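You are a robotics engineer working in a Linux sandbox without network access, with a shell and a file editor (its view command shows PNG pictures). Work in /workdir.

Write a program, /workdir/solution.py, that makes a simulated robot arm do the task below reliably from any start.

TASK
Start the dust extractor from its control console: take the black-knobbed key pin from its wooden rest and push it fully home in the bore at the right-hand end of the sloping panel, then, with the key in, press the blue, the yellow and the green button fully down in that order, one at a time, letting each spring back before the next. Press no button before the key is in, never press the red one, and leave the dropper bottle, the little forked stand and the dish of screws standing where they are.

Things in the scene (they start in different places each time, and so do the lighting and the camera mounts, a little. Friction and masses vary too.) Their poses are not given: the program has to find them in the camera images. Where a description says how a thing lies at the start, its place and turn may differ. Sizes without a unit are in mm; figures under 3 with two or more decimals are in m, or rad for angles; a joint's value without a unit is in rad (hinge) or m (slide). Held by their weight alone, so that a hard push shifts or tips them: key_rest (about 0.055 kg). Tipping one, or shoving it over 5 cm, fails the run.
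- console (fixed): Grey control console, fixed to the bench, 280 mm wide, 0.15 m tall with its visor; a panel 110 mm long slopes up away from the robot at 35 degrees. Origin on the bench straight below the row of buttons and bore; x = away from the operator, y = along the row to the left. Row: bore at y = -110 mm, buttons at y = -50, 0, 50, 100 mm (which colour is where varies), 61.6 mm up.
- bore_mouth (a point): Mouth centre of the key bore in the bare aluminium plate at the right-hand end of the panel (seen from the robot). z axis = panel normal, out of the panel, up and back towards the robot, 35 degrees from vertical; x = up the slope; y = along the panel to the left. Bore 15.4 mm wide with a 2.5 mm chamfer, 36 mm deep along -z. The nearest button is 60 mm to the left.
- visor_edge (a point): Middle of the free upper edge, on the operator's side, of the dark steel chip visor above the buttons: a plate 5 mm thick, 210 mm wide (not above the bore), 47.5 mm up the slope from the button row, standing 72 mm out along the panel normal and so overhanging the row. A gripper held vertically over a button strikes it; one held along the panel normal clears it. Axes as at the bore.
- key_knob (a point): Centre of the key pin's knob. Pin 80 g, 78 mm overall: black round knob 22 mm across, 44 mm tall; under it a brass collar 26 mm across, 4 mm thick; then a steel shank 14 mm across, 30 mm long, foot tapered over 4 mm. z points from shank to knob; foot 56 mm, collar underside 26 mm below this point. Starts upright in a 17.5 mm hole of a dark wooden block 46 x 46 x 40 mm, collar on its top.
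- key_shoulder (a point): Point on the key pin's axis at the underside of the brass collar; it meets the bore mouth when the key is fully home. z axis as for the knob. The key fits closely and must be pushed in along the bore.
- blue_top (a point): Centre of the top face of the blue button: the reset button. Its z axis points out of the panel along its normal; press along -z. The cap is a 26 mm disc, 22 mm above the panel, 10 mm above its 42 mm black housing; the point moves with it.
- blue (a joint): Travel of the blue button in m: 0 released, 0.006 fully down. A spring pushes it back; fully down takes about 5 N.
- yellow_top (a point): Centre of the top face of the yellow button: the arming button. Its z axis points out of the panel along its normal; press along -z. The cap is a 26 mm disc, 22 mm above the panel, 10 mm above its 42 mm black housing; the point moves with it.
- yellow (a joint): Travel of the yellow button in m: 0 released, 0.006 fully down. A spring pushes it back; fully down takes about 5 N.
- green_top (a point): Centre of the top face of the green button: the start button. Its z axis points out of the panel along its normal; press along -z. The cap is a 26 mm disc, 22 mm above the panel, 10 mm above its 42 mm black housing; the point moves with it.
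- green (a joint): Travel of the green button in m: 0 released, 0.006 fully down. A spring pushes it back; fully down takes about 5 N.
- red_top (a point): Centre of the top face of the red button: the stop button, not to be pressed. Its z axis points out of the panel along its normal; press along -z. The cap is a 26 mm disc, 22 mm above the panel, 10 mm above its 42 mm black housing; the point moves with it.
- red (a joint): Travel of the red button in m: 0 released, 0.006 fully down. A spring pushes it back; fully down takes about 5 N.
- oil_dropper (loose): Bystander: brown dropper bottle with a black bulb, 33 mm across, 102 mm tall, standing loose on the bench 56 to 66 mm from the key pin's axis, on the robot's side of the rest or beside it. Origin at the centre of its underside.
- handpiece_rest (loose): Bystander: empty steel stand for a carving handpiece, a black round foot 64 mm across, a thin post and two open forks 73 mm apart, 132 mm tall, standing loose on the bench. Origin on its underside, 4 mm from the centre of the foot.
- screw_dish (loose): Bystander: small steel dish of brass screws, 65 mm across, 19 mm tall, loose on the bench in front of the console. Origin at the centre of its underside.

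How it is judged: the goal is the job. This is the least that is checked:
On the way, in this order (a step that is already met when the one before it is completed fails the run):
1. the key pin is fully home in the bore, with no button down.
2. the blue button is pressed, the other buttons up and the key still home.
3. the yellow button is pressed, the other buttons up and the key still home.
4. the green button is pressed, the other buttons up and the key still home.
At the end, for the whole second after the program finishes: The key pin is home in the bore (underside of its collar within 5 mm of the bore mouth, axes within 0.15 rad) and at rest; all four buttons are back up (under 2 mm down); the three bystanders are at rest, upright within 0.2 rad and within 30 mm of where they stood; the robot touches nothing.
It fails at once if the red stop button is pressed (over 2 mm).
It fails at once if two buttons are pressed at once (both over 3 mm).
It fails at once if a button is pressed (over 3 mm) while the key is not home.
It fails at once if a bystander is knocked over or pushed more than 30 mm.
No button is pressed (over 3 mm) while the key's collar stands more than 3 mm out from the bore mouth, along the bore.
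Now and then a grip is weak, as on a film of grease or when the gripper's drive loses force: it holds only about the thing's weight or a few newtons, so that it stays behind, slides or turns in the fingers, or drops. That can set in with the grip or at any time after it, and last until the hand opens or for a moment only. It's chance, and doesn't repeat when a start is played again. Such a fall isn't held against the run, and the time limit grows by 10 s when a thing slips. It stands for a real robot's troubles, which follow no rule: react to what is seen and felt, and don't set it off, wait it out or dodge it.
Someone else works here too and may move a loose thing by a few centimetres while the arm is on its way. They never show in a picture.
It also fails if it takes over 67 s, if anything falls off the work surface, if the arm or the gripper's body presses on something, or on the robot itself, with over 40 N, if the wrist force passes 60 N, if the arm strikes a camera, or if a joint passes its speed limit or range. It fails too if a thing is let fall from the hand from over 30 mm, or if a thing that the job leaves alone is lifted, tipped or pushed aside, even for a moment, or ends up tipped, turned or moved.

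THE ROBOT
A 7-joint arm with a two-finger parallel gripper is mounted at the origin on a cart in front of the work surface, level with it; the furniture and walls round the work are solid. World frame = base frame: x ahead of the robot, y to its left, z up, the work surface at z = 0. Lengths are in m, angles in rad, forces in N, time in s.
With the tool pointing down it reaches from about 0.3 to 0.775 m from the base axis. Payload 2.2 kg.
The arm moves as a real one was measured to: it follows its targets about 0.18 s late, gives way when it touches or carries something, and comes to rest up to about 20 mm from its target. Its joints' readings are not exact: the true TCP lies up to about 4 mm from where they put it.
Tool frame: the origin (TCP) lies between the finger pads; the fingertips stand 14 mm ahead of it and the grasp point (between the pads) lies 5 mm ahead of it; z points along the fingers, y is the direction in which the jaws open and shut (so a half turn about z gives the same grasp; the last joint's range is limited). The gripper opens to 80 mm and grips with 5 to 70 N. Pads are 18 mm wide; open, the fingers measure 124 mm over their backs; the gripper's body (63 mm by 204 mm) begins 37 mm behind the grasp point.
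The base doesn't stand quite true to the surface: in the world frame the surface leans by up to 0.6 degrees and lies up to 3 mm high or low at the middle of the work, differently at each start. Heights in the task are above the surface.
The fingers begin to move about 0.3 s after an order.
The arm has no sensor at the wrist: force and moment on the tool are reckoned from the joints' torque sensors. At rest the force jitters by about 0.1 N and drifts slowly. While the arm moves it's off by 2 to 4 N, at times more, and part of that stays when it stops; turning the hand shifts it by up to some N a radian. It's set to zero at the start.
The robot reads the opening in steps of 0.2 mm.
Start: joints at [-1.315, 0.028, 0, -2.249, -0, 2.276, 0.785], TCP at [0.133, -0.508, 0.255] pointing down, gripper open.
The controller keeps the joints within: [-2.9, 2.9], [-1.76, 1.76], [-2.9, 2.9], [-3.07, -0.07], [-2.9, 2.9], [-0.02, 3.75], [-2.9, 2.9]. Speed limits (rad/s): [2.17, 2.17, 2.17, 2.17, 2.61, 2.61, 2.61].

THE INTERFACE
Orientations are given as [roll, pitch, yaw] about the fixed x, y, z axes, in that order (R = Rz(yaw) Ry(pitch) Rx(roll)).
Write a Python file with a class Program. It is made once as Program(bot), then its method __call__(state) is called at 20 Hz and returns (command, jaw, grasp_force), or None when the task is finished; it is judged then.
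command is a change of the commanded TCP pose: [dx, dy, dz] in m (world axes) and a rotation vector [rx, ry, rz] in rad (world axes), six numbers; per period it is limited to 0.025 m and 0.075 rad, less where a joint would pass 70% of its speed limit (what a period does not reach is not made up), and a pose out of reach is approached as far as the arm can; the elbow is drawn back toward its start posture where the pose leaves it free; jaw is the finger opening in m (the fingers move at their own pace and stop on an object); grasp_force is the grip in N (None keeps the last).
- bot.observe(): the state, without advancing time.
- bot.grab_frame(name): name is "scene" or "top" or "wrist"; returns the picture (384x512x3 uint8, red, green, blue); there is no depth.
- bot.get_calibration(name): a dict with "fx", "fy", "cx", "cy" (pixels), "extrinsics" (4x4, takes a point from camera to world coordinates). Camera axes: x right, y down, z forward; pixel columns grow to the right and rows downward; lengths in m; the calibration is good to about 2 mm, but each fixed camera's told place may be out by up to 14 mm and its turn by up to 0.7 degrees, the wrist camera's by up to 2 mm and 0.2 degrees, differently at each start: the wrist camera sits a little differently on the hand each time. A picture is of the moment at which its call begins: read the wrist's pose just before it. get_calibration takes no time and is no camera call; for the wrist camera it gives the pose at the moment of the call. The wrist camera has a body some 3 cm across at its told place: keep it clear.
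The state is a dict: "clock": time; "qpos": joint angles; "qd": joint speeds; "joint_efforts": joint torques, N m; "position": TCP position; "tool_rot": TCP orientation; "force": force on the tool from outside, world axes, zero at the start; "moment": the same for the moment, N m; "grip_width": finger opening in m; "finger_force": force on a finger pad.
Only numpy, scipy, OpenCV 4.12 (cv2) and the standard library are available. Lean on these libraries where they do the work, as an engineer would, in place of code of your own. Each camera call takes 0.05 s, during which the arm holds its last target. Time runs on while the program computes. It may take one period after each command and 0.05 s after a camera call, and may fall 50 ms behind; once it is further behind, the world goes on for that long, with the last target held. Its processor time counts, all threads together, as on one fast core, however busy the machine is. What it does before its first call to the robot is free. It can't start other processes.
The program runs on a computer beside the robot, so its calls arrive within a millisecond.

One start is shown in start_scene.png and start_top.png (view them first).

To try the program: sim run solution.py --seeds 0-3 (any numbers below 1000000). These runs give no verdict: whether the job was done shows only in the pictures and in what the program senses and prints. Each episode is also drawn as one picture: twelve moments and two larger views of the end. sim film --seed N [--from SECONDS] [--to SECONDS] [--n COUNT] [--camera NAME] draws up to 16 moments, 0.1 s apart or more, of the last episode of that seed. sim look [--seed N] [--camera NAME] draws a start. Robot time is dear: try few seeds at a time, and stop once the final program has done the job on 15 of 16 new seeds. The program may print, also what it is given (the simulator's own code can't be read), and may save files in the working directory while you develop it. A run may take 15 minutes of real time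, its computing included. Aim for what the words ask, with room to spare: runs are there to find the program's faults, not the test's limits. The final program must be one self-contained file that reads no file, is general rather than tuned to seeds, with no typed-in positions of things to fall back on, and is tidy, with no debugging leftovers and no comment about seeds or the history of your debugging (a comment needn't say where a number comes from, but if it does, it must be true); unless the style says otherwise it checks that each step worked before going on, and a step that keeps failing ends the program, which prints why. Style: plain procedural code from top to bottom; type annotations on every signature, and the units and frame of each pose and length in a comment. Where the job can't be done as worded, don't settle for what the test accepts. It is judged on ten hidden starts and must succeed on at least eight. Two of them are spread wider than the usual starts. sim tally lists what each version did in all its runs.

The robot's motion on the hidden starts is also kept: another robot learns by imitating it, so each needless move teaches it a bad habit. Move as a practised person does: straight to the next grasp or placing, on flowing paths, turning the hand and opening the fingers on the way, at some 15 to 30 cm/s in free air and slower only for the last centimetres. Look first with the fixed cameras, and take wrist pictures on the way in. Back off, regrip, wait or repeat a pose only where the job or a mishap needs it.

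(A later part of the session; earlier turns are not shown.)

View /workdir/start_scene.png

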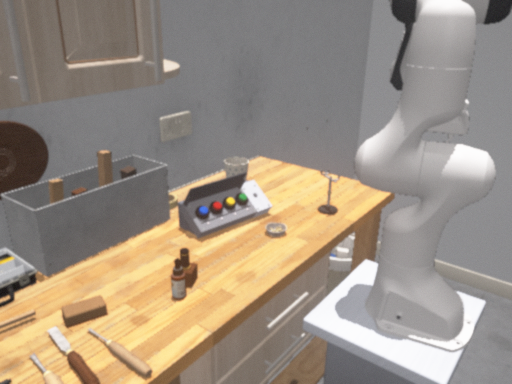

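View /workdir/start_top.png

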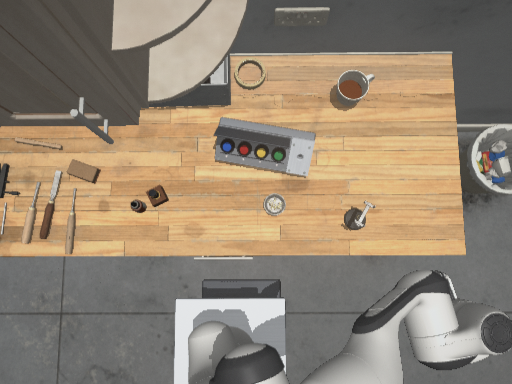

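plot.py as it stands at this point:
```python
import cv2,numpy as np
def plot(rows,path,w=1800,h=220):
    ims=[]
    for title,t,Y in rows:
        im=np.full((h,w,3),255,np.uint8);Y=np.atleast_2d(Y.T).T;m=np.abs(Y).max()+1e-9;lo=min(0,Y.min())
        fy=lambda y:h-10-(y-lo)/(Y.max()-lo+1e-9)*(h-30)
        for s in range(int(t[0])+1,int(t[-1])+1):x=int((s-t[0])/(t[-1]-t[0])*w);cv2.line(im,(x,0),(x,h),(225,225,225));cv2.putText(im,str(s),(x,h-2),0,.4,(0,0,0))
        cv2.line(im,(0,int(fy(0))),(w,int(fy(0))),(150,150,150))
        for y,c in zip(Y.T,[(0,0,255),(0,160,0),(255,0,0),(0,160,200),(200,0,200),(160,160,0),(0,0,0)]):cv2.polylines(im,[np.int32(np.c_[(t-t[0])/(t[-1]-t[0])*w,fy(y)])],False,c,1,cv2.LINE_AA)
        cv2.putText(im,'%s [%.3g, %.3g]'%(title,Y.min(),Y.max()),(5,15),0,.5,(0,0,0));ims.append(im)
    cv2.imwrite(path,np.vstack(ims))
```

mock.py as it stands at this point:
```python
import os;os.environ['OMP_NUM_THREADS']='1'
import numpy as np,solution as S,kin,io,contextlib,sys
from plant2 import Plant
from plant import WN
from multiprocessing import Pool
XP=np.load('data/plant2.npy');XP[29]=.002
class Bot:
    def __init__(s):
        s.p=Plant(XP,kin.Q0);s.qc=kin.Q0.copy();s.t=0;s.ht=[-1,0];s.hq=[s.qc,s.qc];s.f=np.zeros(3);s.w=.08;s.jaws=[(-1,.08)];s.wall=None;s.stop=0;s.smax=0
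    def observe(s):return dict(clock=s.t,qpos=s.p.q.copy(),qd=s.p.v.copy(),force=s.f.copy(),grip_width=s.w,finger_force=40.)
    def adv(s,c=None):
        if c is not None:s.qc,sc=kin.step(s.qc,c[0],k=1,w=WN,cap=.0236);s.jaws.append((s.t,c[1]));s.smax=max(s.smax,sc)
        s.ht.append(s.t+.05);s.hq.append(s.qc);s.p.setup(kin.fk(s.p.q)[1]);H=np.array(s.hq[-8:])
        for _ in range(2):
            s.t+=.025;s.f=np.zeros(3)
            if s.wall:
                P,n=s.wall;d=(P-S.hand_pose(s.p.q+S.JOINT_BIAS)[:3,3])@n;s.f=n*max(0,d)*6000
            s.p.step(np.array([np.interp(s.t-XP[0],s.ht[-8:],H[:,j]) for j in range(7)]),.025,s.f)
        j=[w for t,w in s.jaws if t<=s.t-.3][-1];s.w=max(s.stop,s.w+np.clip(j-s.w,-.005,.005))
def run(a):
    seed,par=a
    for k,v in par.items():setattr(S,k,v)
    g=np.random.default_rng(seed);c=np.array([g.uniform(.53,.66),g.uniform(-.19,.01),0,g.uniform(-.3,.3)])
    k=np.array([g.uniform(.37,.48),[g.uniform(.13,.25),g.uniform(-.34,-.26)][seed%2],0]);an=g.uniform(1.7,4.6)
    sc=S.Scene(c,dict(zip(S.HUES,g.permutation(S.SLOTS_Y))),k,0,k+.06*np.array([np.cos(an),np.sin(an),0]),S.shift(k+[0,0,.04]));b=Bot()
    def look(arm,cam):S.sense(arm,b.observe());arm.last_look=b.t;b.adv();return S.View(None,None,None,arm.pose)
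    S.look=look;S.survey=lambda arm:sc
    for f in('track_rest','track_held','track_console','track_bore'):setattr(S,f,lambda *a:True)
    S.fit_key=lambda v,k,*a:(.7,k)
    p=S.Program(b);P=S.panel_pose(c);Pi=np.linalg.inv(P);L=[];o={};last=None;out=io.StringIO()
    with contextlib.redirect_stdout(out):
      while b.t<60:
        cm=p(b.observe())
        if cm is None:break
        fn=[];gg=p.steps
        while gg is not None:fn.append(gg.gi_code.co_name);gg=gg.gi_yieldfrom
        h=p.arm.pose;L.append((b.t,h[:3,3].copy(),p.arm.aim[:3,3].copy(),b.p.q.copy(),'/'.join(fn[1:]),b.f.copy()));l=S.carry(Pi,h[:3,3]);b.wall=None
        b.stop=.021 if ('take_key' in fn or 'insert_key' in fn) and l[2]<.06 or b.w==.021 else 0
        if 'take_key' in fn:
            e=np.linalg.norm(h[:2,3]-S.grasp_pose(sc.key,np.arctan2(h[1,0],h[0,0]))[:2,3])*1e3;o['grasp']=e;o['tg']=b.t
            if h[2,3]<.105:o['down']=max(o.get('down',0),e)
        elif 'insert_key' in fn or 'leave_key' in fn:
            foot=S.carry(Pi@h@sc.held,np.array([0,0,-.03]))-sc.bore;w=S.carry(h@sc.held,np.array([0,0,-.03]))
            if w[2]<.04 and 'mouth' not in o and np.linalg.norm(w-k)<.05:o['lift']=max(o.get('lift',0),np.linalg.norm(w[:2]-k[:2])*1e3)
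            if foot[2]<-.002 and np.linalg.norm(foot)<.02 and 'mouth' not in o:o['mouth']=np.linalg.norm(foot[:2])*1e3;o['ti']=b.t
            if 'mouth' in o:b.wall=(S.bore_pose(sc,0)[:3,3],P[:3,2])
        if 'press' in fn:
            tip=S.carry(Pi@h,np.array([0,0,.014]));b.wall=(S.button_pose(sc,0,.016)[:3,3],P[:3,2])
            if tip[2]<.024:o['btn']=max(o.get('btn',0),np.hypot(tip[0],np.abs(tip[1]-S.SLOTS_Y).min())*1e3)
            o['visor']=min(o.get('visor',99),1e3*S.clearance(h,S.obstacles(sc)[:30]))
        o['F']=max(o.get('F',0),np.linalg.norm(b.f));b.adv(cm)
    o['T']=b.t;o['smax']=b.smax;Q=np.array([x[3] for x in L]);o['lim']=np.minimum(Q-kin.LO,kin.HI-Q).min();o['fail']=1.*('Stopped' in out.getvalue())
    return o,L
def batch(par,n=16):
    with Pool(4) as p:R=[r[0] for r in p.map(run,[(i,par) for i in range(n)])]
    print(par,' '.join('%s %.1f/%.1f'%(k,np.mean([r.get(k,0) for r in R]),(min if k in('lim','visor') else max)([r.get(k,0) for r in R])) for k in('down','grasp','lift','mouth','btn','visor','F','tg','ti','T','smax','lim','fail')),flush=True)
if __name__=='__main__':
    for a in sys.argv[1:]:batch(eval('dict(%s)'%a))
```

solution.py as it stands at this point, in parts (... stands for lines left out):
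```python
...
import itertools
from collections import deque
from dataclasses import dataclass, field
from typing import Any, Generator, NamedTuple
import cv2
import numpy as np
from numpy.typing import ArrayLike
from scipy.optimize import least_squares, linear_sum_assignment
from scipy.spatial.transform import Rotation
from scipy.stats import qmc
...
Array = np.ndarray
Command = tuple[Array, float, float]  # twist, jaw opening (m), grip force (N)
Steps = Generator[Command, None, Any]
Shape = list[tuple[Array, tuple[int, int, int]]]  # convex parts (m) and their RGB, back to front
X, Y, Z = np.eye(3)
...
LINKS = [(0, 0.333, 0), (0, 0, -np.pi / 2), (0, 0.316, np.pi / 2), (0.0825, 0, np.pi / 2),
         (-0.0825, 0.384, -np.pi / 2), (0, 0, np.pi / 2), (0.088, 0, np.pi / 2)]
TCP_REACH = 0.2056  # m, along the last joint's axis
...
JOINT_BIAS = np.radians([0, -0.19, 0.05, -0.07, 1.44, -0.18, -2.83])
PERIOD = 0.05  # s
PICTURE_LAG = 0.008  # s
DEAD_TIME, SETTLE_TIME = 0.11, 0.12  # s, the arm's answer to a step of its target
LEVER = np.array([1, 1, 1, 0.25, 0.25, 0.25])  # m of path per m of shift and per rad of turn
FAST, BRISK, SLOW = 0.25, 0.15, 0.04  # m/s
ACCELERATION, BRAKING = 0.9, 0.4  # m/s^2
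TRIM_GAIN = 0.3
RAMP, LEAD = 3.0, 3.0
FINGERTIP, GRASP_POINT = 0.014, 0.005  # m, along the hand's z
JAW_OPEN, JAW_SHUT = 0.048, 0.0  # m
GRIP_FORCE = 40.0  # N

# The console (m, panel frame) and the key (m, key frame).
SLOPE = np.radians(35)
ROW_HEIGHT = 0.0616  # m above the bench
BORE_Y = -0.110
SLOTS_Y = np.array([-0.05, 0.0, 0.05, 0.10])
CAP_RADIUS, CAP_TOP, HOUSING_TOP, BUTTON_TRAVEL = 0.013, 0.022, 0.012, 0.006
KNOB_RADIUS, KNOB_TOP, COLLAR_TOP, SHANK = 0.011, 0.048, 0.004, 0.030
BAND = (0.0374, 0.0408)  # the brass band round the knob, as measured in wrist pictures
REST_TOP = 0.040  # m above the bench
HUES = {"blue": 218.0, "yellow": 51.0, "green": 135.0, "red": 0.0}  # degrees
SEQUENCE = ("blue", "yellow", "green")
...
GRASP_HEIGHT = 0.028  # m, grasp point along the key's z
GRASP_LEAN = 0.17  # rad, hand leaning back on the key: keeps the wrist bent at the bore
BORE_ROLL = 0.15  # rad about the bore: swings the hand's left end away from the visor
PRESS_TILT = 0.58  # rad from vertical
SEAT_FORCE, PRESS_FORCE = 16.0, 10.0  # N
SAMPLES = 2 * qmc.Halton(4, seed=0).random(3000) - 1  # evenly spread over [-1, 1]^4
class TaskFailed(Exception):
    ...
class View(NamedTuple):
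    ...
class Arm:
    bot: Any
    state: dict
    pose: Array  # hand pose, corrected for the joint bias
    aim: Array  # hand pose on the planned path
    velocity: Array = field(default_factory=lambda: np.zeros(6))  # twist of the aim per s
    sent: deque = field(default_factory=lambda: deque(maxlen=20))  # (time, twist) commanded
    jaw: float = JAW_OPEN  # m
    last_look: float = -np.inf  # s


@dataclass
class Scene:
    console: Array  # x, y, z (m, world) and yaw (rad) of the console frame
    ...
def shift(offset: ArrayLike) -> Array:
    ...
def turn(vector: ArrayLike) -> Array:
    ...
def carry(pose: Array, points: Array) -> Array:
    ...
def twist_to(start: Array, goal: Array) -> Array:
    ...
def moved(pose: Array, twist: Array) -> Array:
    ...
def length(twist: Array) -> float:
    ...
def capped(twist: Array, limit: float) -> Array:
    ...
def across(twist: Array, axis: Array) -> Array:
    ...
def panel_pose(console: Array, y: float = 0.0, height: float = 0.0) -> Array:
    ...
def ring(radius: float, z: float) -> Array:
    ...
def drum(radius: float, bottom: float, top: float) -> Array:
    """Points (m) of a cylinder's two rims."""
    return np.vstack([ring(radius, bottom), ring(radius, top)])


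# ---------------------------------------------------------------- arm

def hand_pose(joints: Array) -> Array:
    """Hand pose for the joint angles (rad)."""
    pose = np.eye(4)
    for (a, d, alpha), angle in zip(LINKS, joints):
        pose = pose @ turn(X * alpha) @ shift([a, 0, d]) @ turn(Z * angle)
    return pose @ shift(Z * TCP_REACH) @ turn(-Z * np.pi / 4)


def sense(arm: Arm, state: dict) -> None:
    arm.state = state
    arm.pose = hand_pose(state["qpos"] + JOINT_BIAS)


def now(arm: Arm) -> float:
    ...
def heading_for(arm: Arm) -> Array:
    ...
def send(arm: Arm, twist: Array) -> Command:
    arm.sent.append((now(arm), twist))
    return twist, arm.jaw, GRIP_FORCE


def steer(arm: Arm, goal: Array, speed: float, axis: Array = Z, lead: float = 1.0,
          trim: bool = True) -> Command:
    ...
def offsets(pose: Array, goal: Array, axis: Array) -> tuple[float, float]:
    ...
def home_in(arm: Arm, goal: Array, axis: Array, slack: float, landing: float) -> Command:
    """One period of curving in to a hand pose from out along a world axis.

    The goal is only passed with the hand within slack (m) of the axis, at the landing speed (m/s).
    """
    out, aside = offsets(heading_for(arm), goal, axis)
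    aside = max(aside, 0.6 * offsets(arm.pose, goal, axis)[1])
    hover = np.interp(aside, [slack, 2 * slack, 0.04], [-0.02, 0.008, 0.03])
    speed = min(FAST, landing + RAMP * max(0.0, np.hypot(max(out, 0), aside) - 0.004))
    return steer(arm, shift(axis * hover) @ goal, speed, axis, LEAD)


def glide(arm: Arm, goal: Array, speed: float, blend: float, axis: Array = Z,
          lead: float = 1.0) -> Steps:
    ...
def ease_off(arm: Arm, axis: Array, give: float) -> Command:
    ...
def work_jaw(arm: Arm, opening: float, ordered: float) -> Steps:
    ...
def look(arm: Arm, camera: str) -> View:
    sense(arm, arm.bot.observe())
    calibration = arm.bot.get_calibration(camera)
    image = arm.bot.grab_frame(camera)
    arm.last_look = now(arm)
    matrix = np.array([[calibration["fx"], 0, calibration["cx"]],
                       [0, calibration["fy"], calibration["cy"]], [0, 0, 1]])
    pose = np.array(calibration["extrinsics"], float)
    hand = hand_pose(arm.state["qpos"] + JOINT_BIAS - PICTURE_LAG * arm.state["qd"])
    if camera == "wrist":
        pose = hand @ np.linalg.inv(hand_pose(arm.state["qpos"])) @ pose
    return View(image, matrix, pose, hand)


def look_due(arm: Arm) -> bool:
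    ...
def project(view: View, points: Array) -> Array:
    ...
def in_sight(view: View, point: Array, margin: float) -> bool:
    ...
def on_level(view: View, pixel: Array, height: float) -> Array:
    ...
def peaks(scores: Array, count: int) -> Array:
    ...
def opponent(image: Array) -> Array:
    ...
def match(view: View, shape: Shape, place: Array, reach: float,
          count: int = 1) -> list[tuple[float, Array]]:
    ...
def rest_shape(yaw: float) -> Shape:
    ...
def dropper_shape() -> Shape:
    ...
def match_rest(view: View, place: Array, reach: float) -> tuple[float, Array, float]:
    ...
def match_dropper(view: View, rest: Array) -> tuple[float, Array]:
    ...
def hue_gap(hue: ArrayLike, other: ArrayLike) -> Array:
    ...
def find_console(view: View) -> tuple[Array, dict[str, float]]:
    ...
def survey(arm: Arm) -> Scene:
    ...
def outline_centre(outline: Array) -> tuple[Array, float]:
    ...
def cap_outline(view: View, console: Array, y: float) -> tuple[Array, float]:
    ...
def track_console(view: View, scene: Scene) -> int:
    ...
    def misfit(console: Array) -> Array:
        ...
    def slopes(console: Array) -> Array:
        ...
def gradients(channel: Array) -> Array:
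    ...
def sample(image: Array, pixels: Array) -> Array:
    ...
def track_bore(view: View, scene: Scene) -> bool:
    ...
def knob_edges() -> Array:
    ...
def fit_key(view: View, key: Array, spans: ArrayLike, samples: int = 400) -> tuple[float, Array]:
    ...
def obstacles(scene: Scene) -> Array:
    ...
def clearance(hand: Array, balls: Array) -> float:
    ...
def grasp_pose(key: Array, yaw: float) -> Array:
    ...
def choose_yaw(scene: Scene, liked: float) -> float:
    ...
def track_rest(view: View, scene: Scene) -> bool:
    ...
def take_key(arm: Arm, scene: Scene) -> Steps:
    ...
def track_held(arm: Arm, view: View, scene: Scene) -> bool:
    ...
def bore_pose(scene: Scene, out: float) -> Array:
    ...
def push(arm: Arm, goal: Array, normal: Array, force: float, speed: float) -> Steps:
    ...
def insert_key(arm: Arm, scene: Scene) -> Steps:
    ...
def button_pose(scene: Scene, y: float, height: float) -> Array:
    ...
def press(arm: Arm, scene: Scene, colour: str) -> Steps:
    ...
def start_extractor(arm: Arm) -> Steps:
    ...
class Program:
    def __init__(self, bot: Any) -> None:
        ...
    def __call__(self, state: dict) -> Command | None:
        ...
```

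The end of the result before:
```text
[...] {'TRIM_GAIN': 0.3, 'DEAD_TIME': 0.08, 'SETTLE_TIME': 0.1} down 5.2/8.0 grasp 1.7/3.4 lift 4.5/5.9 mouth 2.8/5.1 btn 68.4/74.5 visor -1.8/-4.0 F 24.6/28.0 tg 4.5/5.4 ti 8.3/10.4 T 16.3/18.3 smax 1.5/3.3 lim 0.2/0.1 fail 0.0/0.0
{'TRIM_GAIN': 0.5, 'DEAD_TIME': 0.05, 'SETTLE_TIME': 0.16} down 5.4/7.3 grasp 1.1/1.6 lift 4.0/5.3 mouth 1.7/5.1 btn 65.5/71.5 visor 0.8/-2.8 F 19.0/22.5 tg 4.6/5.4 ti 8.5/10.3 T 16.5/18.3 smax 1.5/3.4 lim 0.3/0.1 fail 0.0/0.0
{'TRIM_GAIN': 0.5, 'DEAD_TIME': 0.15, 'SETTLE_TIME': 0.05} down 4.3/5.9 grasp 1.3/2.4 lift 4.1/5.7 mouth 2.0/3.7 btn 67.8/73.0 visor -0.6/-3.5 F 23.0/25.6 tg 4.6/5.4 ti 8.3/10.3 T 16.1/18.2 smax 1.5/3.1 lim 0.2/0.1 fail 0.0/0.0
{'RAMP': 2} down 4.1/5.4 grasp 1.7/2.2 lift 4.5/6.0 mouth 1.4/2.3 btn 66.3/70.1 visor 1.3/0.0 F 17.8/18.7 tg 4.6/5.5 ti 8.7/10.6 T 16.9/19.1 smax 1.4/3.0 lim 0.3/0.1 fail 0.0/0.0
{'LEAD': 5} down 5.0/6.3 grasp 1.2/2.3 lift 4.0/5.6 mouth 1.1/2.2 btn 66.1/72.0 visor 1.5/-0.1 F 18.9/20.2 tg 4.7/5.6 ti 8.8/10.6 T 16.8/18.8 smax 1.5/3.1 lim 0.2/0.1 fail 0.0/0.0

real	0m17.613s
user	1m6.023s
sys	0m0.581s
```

```bash
cd /workdir; cat > edit3.py <<'E'
s=open('solution.py').read()
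def cut(a,b,new):
    global s
    i=s.index(a);j=s.index(b,i);s=s[:i]+new+s[j:]
cut("def hand_pose(","def sense(",'''def link_poses(joints: Array) -> Array:
    """Poses of the seven joints and of the hand for the joint angles (rad)."""
    poses = [np.eye(4)]
    for (a, d, alpha), angle in zip(LINKS, joints):
        poses.append(poses[-1] @ turn(X * alpha) @ shift([a, 0, d]) @ turn(Z * angle))
    return np.array(poses[1:] + [poses[-1] @ shift(Z * TCP_REACH) @ turn(-Z * np.pi / 4)])


def hand_pose(joints: Array) -> Array:
    return link_poses(joints)[-1]


def drag(arm: Arm) -> Array:
    """Twist by which the target must lead the hand to overcome the joints' friction."""
    poses = link_poses(arm.state["qpos"])
    axes = poses[:7, :3, 2]
    jacobian = np.vstack([np.cross(axes, poses[7, :3, 3] - poses[:7, :3, 3]).T, axes.T])
    inverse = np.linalg.pinv(jacobian)
    rates = inverse @ arm.velocity + NULL * (np.eye(7) - inverse @ jacobian) @ arm.state["qd"]
    arm.sliding = np.clip(arm.sliding * LEAK + rates / RATE, -1, 1)
    stiffness = np.diag(JOINT_STIFFNESS) + jacobian.T @ np.diag(HAND_STIFFNESS) @ jacobian
    return FF * jacobian @ np.linalg.solve(stiffness, JOINT_FRICTION * arm.sliding + DD * JOINT_DAMPING * rates)


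''')
s=s.replace("TRIM_GAIN = 0.3\n","""TRIM_GAIN = 0.3
JOINT_STIFFNESS = np.array([78, 25, 36, 19, 43, 25, 8.7])
HAND_STIFFNESS = np.array([212] * 3 + [14] * 3)
JOINT_FRICTION = np.array([1.0, 0.72, 0.39, 0.71, 0.95, 0.52, 0.44])
JOINT_DAMPING = np.array([0, 2.5, 0.7, 2.3, 0.2, -0.2, 0.1])
FF, NULL, RATE, LEAK, DD = 1.0, 1.0, 0.06, 1.0, 0.0
""")
s=s.replace("    jaw: float = JAW_OPEN","    sliding: Array = field(default_factory=lambda: np.zeros(7))\n    drag: Array = field(default_factory=lambda: np.zeros(6))\n    jaw: float = JAW_OPEN")
s=s.replace("""    arm.sent.append((now(arm), twist))
    return twist, arm.jaw""","""    arm.sent.append((now(arm), twist))
    before, arm.drag = arm.drag, drag(arm)
    return twist + arm.drag - before, arm.jaw""")
open('solution.py','w').write(s)
E
python3 edit3.py; sed -i 's/if tip\[2\]<.024:/if tip[2]<.024 and tip[1]>-.09:/' mock.py
time python3 mock.py FF=0 FF=1 FF=.7 NULL=0 RATE=.15 RATE=.03 LEAK=.7 DD=1 DD=1,SETTLE_TIME=.08 DD=1,SETTLE_TIME=.06,DEAD_TIME=.09 SETTLE_TIME=.15 SETTLE_TIME=.1
```

```text
{'FF': 0} down 4.2/5.5 grasp 1.8/2.3 lift 4.4/6.1 mouth 1.1/2.0 btn 8.5/10.1 visor 1.1/-1.6 F 18.9/20.6 tg 4.6/5.4 ti 8.6/10.2 T 16.4/18.2 smax 1.4/2.8 lim 0.3/0.1 fail 0.0/0.0
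{'FF': 1} down 4.7/5.7 grasp 2.3/5.1 lift 1.8/4.2 mouth 1.7/3.1 btn 8.2/10.9 visor 4.0/-1.0 F 14.6/17.4 tg 4.6/5.4 ti 8.4/10.2 T 16.1/18.4 smax 1.3/3.4 lim 0.3/0.1 fail 0.0/0.0
{'FF': 0.7} down 4.3/5.6 grasp 2.1/4.4 lift 2.3/3.9 mouth 1.8/4.0 btn 7.9/10.8 visor 3.8/1.1 F 16.0/17.4 tg 4.6/5.4 ti 8.4/10.2 T 16.1/18.1 smax 1.4/3.3 lim 0.3/0.1 fail 0.0/0.0
{'NULL': 0} down 5.5/7.3 grasp 2.9/5.7 lift 2.7/4.7 mouth 1.7/2.7 btn 8.2/10.3 visor 4.4/0.7 F 14.5/16.1 tg 4.6/5.4 ti 8.5/10.2 T 16.1/18.4 smax 1.3/3.1 lim 0.3/0.1 fail 0.0/0.0
{'RATE': 0.15} down 4.8/6.1 grasp 1.3/3.0 lift 1.7/3.6 mouth 2.0/4.2 btn 8.2/10.1 visor 4.5/0.9 F 14.9/16.5 tg 4.6/5.4 ti 8.4/10.2 T 16.1/18.4 smax 1.4/3.3 lim 0.3/0.1 fail 0.0/0.0
{'RATE': 0.03} down 4.8/6.6 grasp 3.7/6.5 lift 3.0/7.7 mouth 1.7/3.3 btn 8.2/11.3 visor 3.3/-1.4 F 14.7/17.2 tg 4.6/5.4 ti 8.4/10.2 T 16.1/18.4 smax 1.3/3.2 lim 0.3/0.1 fail 0.0/0.0
{'LEAK': 0.7} down 4.6/5.5 grasp 1.3/3.5 lift 2.9/3.7 mouth 1.7/3.1 btn 8.0/10.2 visor 4.6/1.1 F 14.8/17.3 tg 4.6/5.4 ti 8.4/10.2 T 16.1/18.5 smax 1.3/3.0 lim 0.3/0.1 fail 0.0/0.0
{'DD': 1} down 4.8/6.1 grasp 1.2/2.7 lift 1.7/2.9 mouth 1.4/2.3 btn 9.7/13.5 visor 2.2/-1.2 F 13.8/17.2 tg 4.6/5.4 ti 8.6/10.4 T 16.6/18.9 smax 1.3/2.9 lim 0.3/0.1 fail 0.0/0.0
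{'DD': 1, 'SETTLE_TIME': 0.08} down 3.1/4.0 grasp 1.1/3.3 lift 1.3/2.3 mouth 2.2/4.1 btn 8.2/13.5 visor 3.7/-0.5 F 14.8/17.5 tg 4.6/5.4 ti 8.3/10.2 T 16.0/18.6 smax 1.4/3.1 lim 0.3/0.1 fail 0.0/0.0
{'DD': 1, 'SETTLE_TIME': 0.06, 'DEAD_TIME': 0.09} down 2.9/4.1 grasp 1.0/2.9 lift 1.6/3.6 mouth 3.8/6.0 btn 7.8/11.7 visor 4.2/1.7 F 19.3/24.5 tg 4.5/5.4 ti 8.1/9.9 T 15.5/17.4 smax 1.5/2.5 lim 0.2/0.1 fail 0.0/0.0
{'SETTLE_TIME': 0.15} down 5.9/7.8 grasp 2.3/4.4 lift 2.0/4.1 mouth 1.4/3.6 btn 9.7/12.9 visor 3.0/-0.1 F 13.7/17.9 tg 4.6/5.5 ti 8.7/10.5 T 16.8/18.8 smax 1.3/3.0 lim 0.3/0.1 fail 0.0/0.0
{'SETTLE_TIME': 0.1} down 3.8/4.8 grasp 2.1/4.6 lift 1.8/3.8 mouth 2.4/4.3 btn 7.4/11.9 visor 3.9/-1.7 F 16.6/18.4 tg 4.6/5.4 ti 8.3/10.1 T 16.0/17.9 smax 1.4/3.5 lim 0.2/0.1 fail 0.0/0.0

real	0m26.485s
user	1m40.728s
sys	0m0.735s
```

```bash
cd /workdir; cat > mplot.py <<'E'
from mock import *
from plot import plot
rows=[]
for seed in (0,1):
    o,L=run((seed,eval('dict(%s)'%sys.argv[1])));print(o)
    P=np.linalg.inv(S.panel_pose(S.survey(None).console));t=np.array([l[0] for l in L]);p=S.carry(P,np.array([l[1] for l in L]))*1e3;a=S.carry(P,np.array([l[2] for l in L]))*1e3
    m=t>o['ti']-2.5
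    rows+=[('speed',t,np.c_[np.linalg.norm(np.gradient(p,t,axis=0),axis=1),np.linalg.norm(np.gradient(a,t,axis=0),axis=1)]),('x, aim',t[m],np.c_[p[m,0],a[m,0]].clip(-15,20)),('y',t[m],np.c_[p[m,1],a[m,1]].clip(-130,130)),('z',t[m],np.c_[p[m,2],a[m,2]].clip(0,100))]
plot(rows,'pics/m.png')
E
python3 mplot.py RATE=.15,DD=1,SETTLE_TIME=.09
```

View /workdir/pics/m.png

```text
{'grasp': np.float64(1.010771281790872), 'tg': 5.250000000000007, 'F': np.float64(13.674599979240263), 'down': np.float64(4.601649947326357), 'lift': np.float64(2.300409954821184), 'mouth': np.float64(1.997334509603799), 'ti': 9.500000000000068, 'visor': 1.729295341231927, 'btn': np.float64(10.306983506110493), 'T': 16.750000000000117, 'smax': 1, 'lim': np.float64(0.2911388803512809), 'fail': 0.0}
{'grasp': np.float64(1.314555115796367), 'tg': 3.99999999999999, 'F': np.float64(16.34756595567566), 'down': np.float64(3.7545085198093275), 'lift': np.float64(1.4232916370317308), 'mouth': np.float64(1.5686883966148921), 'ti': 7.050000000000033, 'visor': 1.9195320677553689, 'btn': np.float64(8.155321899983333), 'T': 15.000000000000146, 'smax': np.float64(1.8260969797226438), 'lim': np.float64(0.22925091011405296), 'fail': 0.0}
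```

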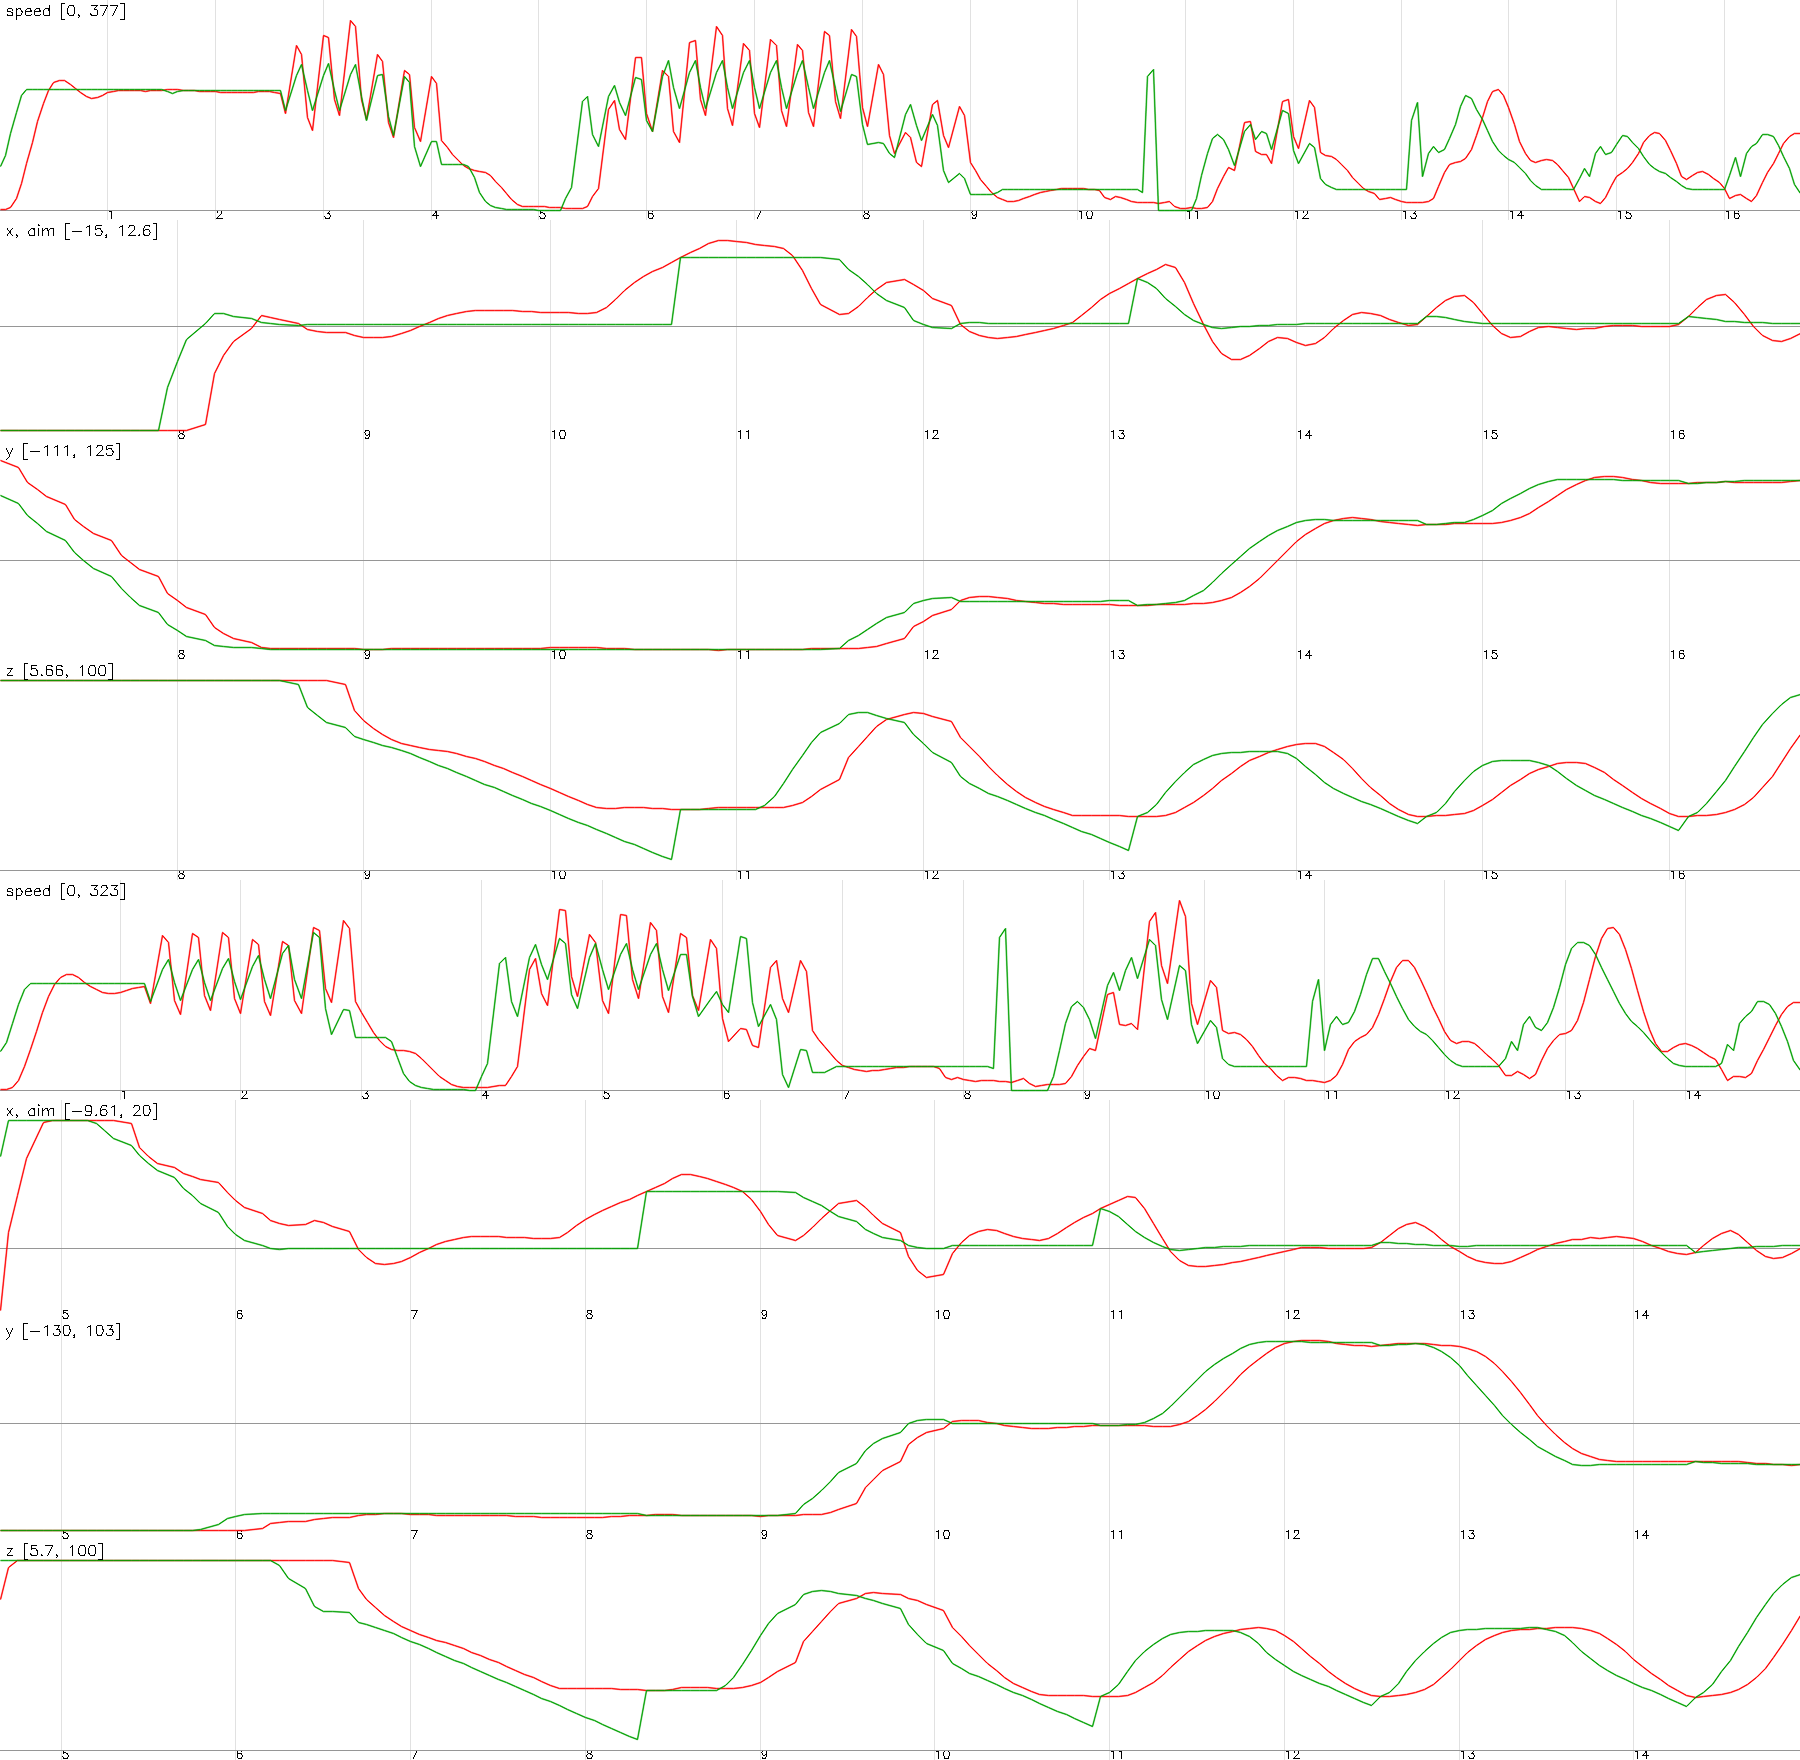

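```bash
cd /workdir; python3 - <<'E'
s=open('solution.py').read()
s=s.replace('''    return View(image, matrix, pose, hand)''','''    sense(arm, arm.bot.observe())
    return View(image, matrix, pose, hand)''')
s=s.replace("np.hypot(max(out, 0), aside) - 0.004","np.hypot(max(out, 0), aside) - FLAT").replace("RAMP, LEAD = 3.0, 3.0","RAMP, LEAD, FLAT = 3.0, 3.0, 0.004")
open('solution.py','w').write(s)
s=open('mock.py').read()
s=s.replace("b.adv();return S.View(None,None,None,arm.pose)","h=arm.pose;b.adv();S.sense(arm,b.observe());return S.View(None,None,None,h)")
s=s.replace("P,n=s.wall;d=(P-S.hand_pose(s.p.q+S.JOINT_BIAS)[:3,3])@n;s.f=n*max(0,d)*6000","""P,n=s.wall;x=S.hand_pose(s.p.q+S.JOINT_BIAS)[:3,3];d=(P-x)@n;s.f=n*max(0,d)*6000
                if d<=0:s.anchor=x
                else:e=getattr(s,'anchor',x)-x;s.f=s.f+3000*(e-n*(e@n))""")
s=s.replace("        if 'press' in fn:","        if 'press' in fn and l[1]>-.09:")
open('mock.py','w').write(s)
E
cat > opt.py <<'E'
from mock import *
B=dict(TRIM_GAIN=(.1,.9),DEAD_TIME=(.04,.16),SETTLE_TIME=(.05,.2),FF=(.5,1.2),RATE=(.06,.4),LEAK=(.7,1),DD=(0,1.3),RAMP=(2,5),LEAD=(2,5),FLAT=(0,.012))
lo,hi=np.array(list(B.values())).T;g=np.random.default_rng(0);m=np.full(len(B),.5);sd=m*.6
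def cost(R):
    f=lambda k:np.mean([r.get(k,9) for r in R])+.5*max(r.get(k,9) for r in R)
    return .3*f('down')+f('grasp')+.7*f('lift')+2*f('mouth')+.4*f('btn')+.6*np.mean([r['T'] for r in R])+20*f('fail')
with Pool(4) as p:
    for it in range(7):
        U=np.clip(m+sd*g.standard_normal((24,len(B))),0,1);C=[]
        for u in U:par=dict(zip(B,map(float,lo+u*(hi-lo))));C.append(cost([r[0] for r in p.map(run,[(i+it*12,par) for i in range(12)])]))
        e=U[np.argsort(C)[:6]];m=e.mean(0);sd=.5*sd+.5*e.std(0)+.01;print(np.sort(C)[:6].mean(),{k:round(float(v),3) for k,v in zip(B,lo+m*(hi-lo))},flush=True)
batch({k:round(float(v),3) for k,v in zip(B,lo+m*(hi-lo))},32)
E
time python3 opt.py
```

```text
24.199213510060073 {'TRIM_GAIN': 0.513, 'DEAD_TIME': 0.124, 'SETTLE_TIME': 0.12, 'FF': 0.873, 'RATE': 0.316, 'LEAK': 0.823, 'DD': 0.548, 'RAMP': 3.287, 'LEAD': 3.562, 'FLAT': 0.01}
22.174538563506903 {'TRIM_GAIN': 0.657, 'DEAD_TIME': 0.126, 'SETTLE_TIME': 0.118, 'FF': 0.68, 'RATE': 0.265, 'LEAK': 0.823, 'DD': 0.567, 'RAMP': 2.741, 'LEAD': 3.665, 'FLAT': 0.01}
22.601411143273953 {'TRIM_GAIN': 0.683, 'DEAD_TIME': 0.13, 'SETTLE_TIME': 0.097, 'FF': 0.675, 'RATE': 0.25, 'LEAK': 0.793, 'DD': 0.641, 'RAMP': 2.475, 'LEAD': 4.036, 'FLAT': 0.011}
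21.230558423248812 {'TRIM_GAIN': 0.694, 'DEAD_TIME': 0.133, 'SETTLE_TIME': 0.081, 'FF': 0.764, 'RATE': 0.233, 'LEAK': 0.774, 'DD': 0.573, 'RAMP': 2.404, 'LEAD': 3.61, 'FLAT': 0.011}
19.768849313507072 {'TRIM_GAIN': 0.655, 'DEAD_TIME': 0.155, 'SETTLE_TIME': 0.083, 'FF': 0.818, 'RATE': 0.281, 'LEAK': 0.802, 'DD': 0.475, 'RAMP': 2.545, 'LEAD': 4.035, 'FLAT': 0.012}
21.60852172468606 {'TRIM_GAIN': 0.735, 'DEAD_TIME': 0.148, 'SETTLE_TIME': 0.101, 'FF': 0.798, 'RATE': 0.267, 'LEAK': 0.803, 'DD': 0.62, 'RAMP': 2.406, 'LEAD': 4.511, 'FLAT': 0.011}
20.37001080316129 {'TRIM_GAIN': 0.797, 'DEAD_TIME': 0.15, 'SETTLE_TIME': 0.094, 'FF': 0.735, 'RATE': 0.258, 'LEAK': 0.789, 'DD': 0.676, 'RAMP': 2.606, 'LEAD': 4.638, 'FLAT': 0.011}
{'TRIM_GAIN': 0.797, 'DEAD_TIME': 0.15, 'SETTLE_TIME': 0.094, 'FF': 0.735, 'RATE': 0.258, 'LEAK': 0.789, 'DD': 0.676, 'RAMP': 2.606, 'LEAD': 4.638, 'FLAT': 0.011} down 1.6/2.7 grasp 0.8/1.4 lift 3.0/5.0 mouth 0.6/2.2 btn 3.0/4.7 visor 7.5/6.3 F 16.8/19.0 tg 4.7/5.6 ti 8.8/10.7 T 17.1/19.4 smax 1.4/2.3 lim 0.3/0.1 fail 0.0/0.0

real	5m3.733s
user	19m27.805s
sys	0m1.101s
```

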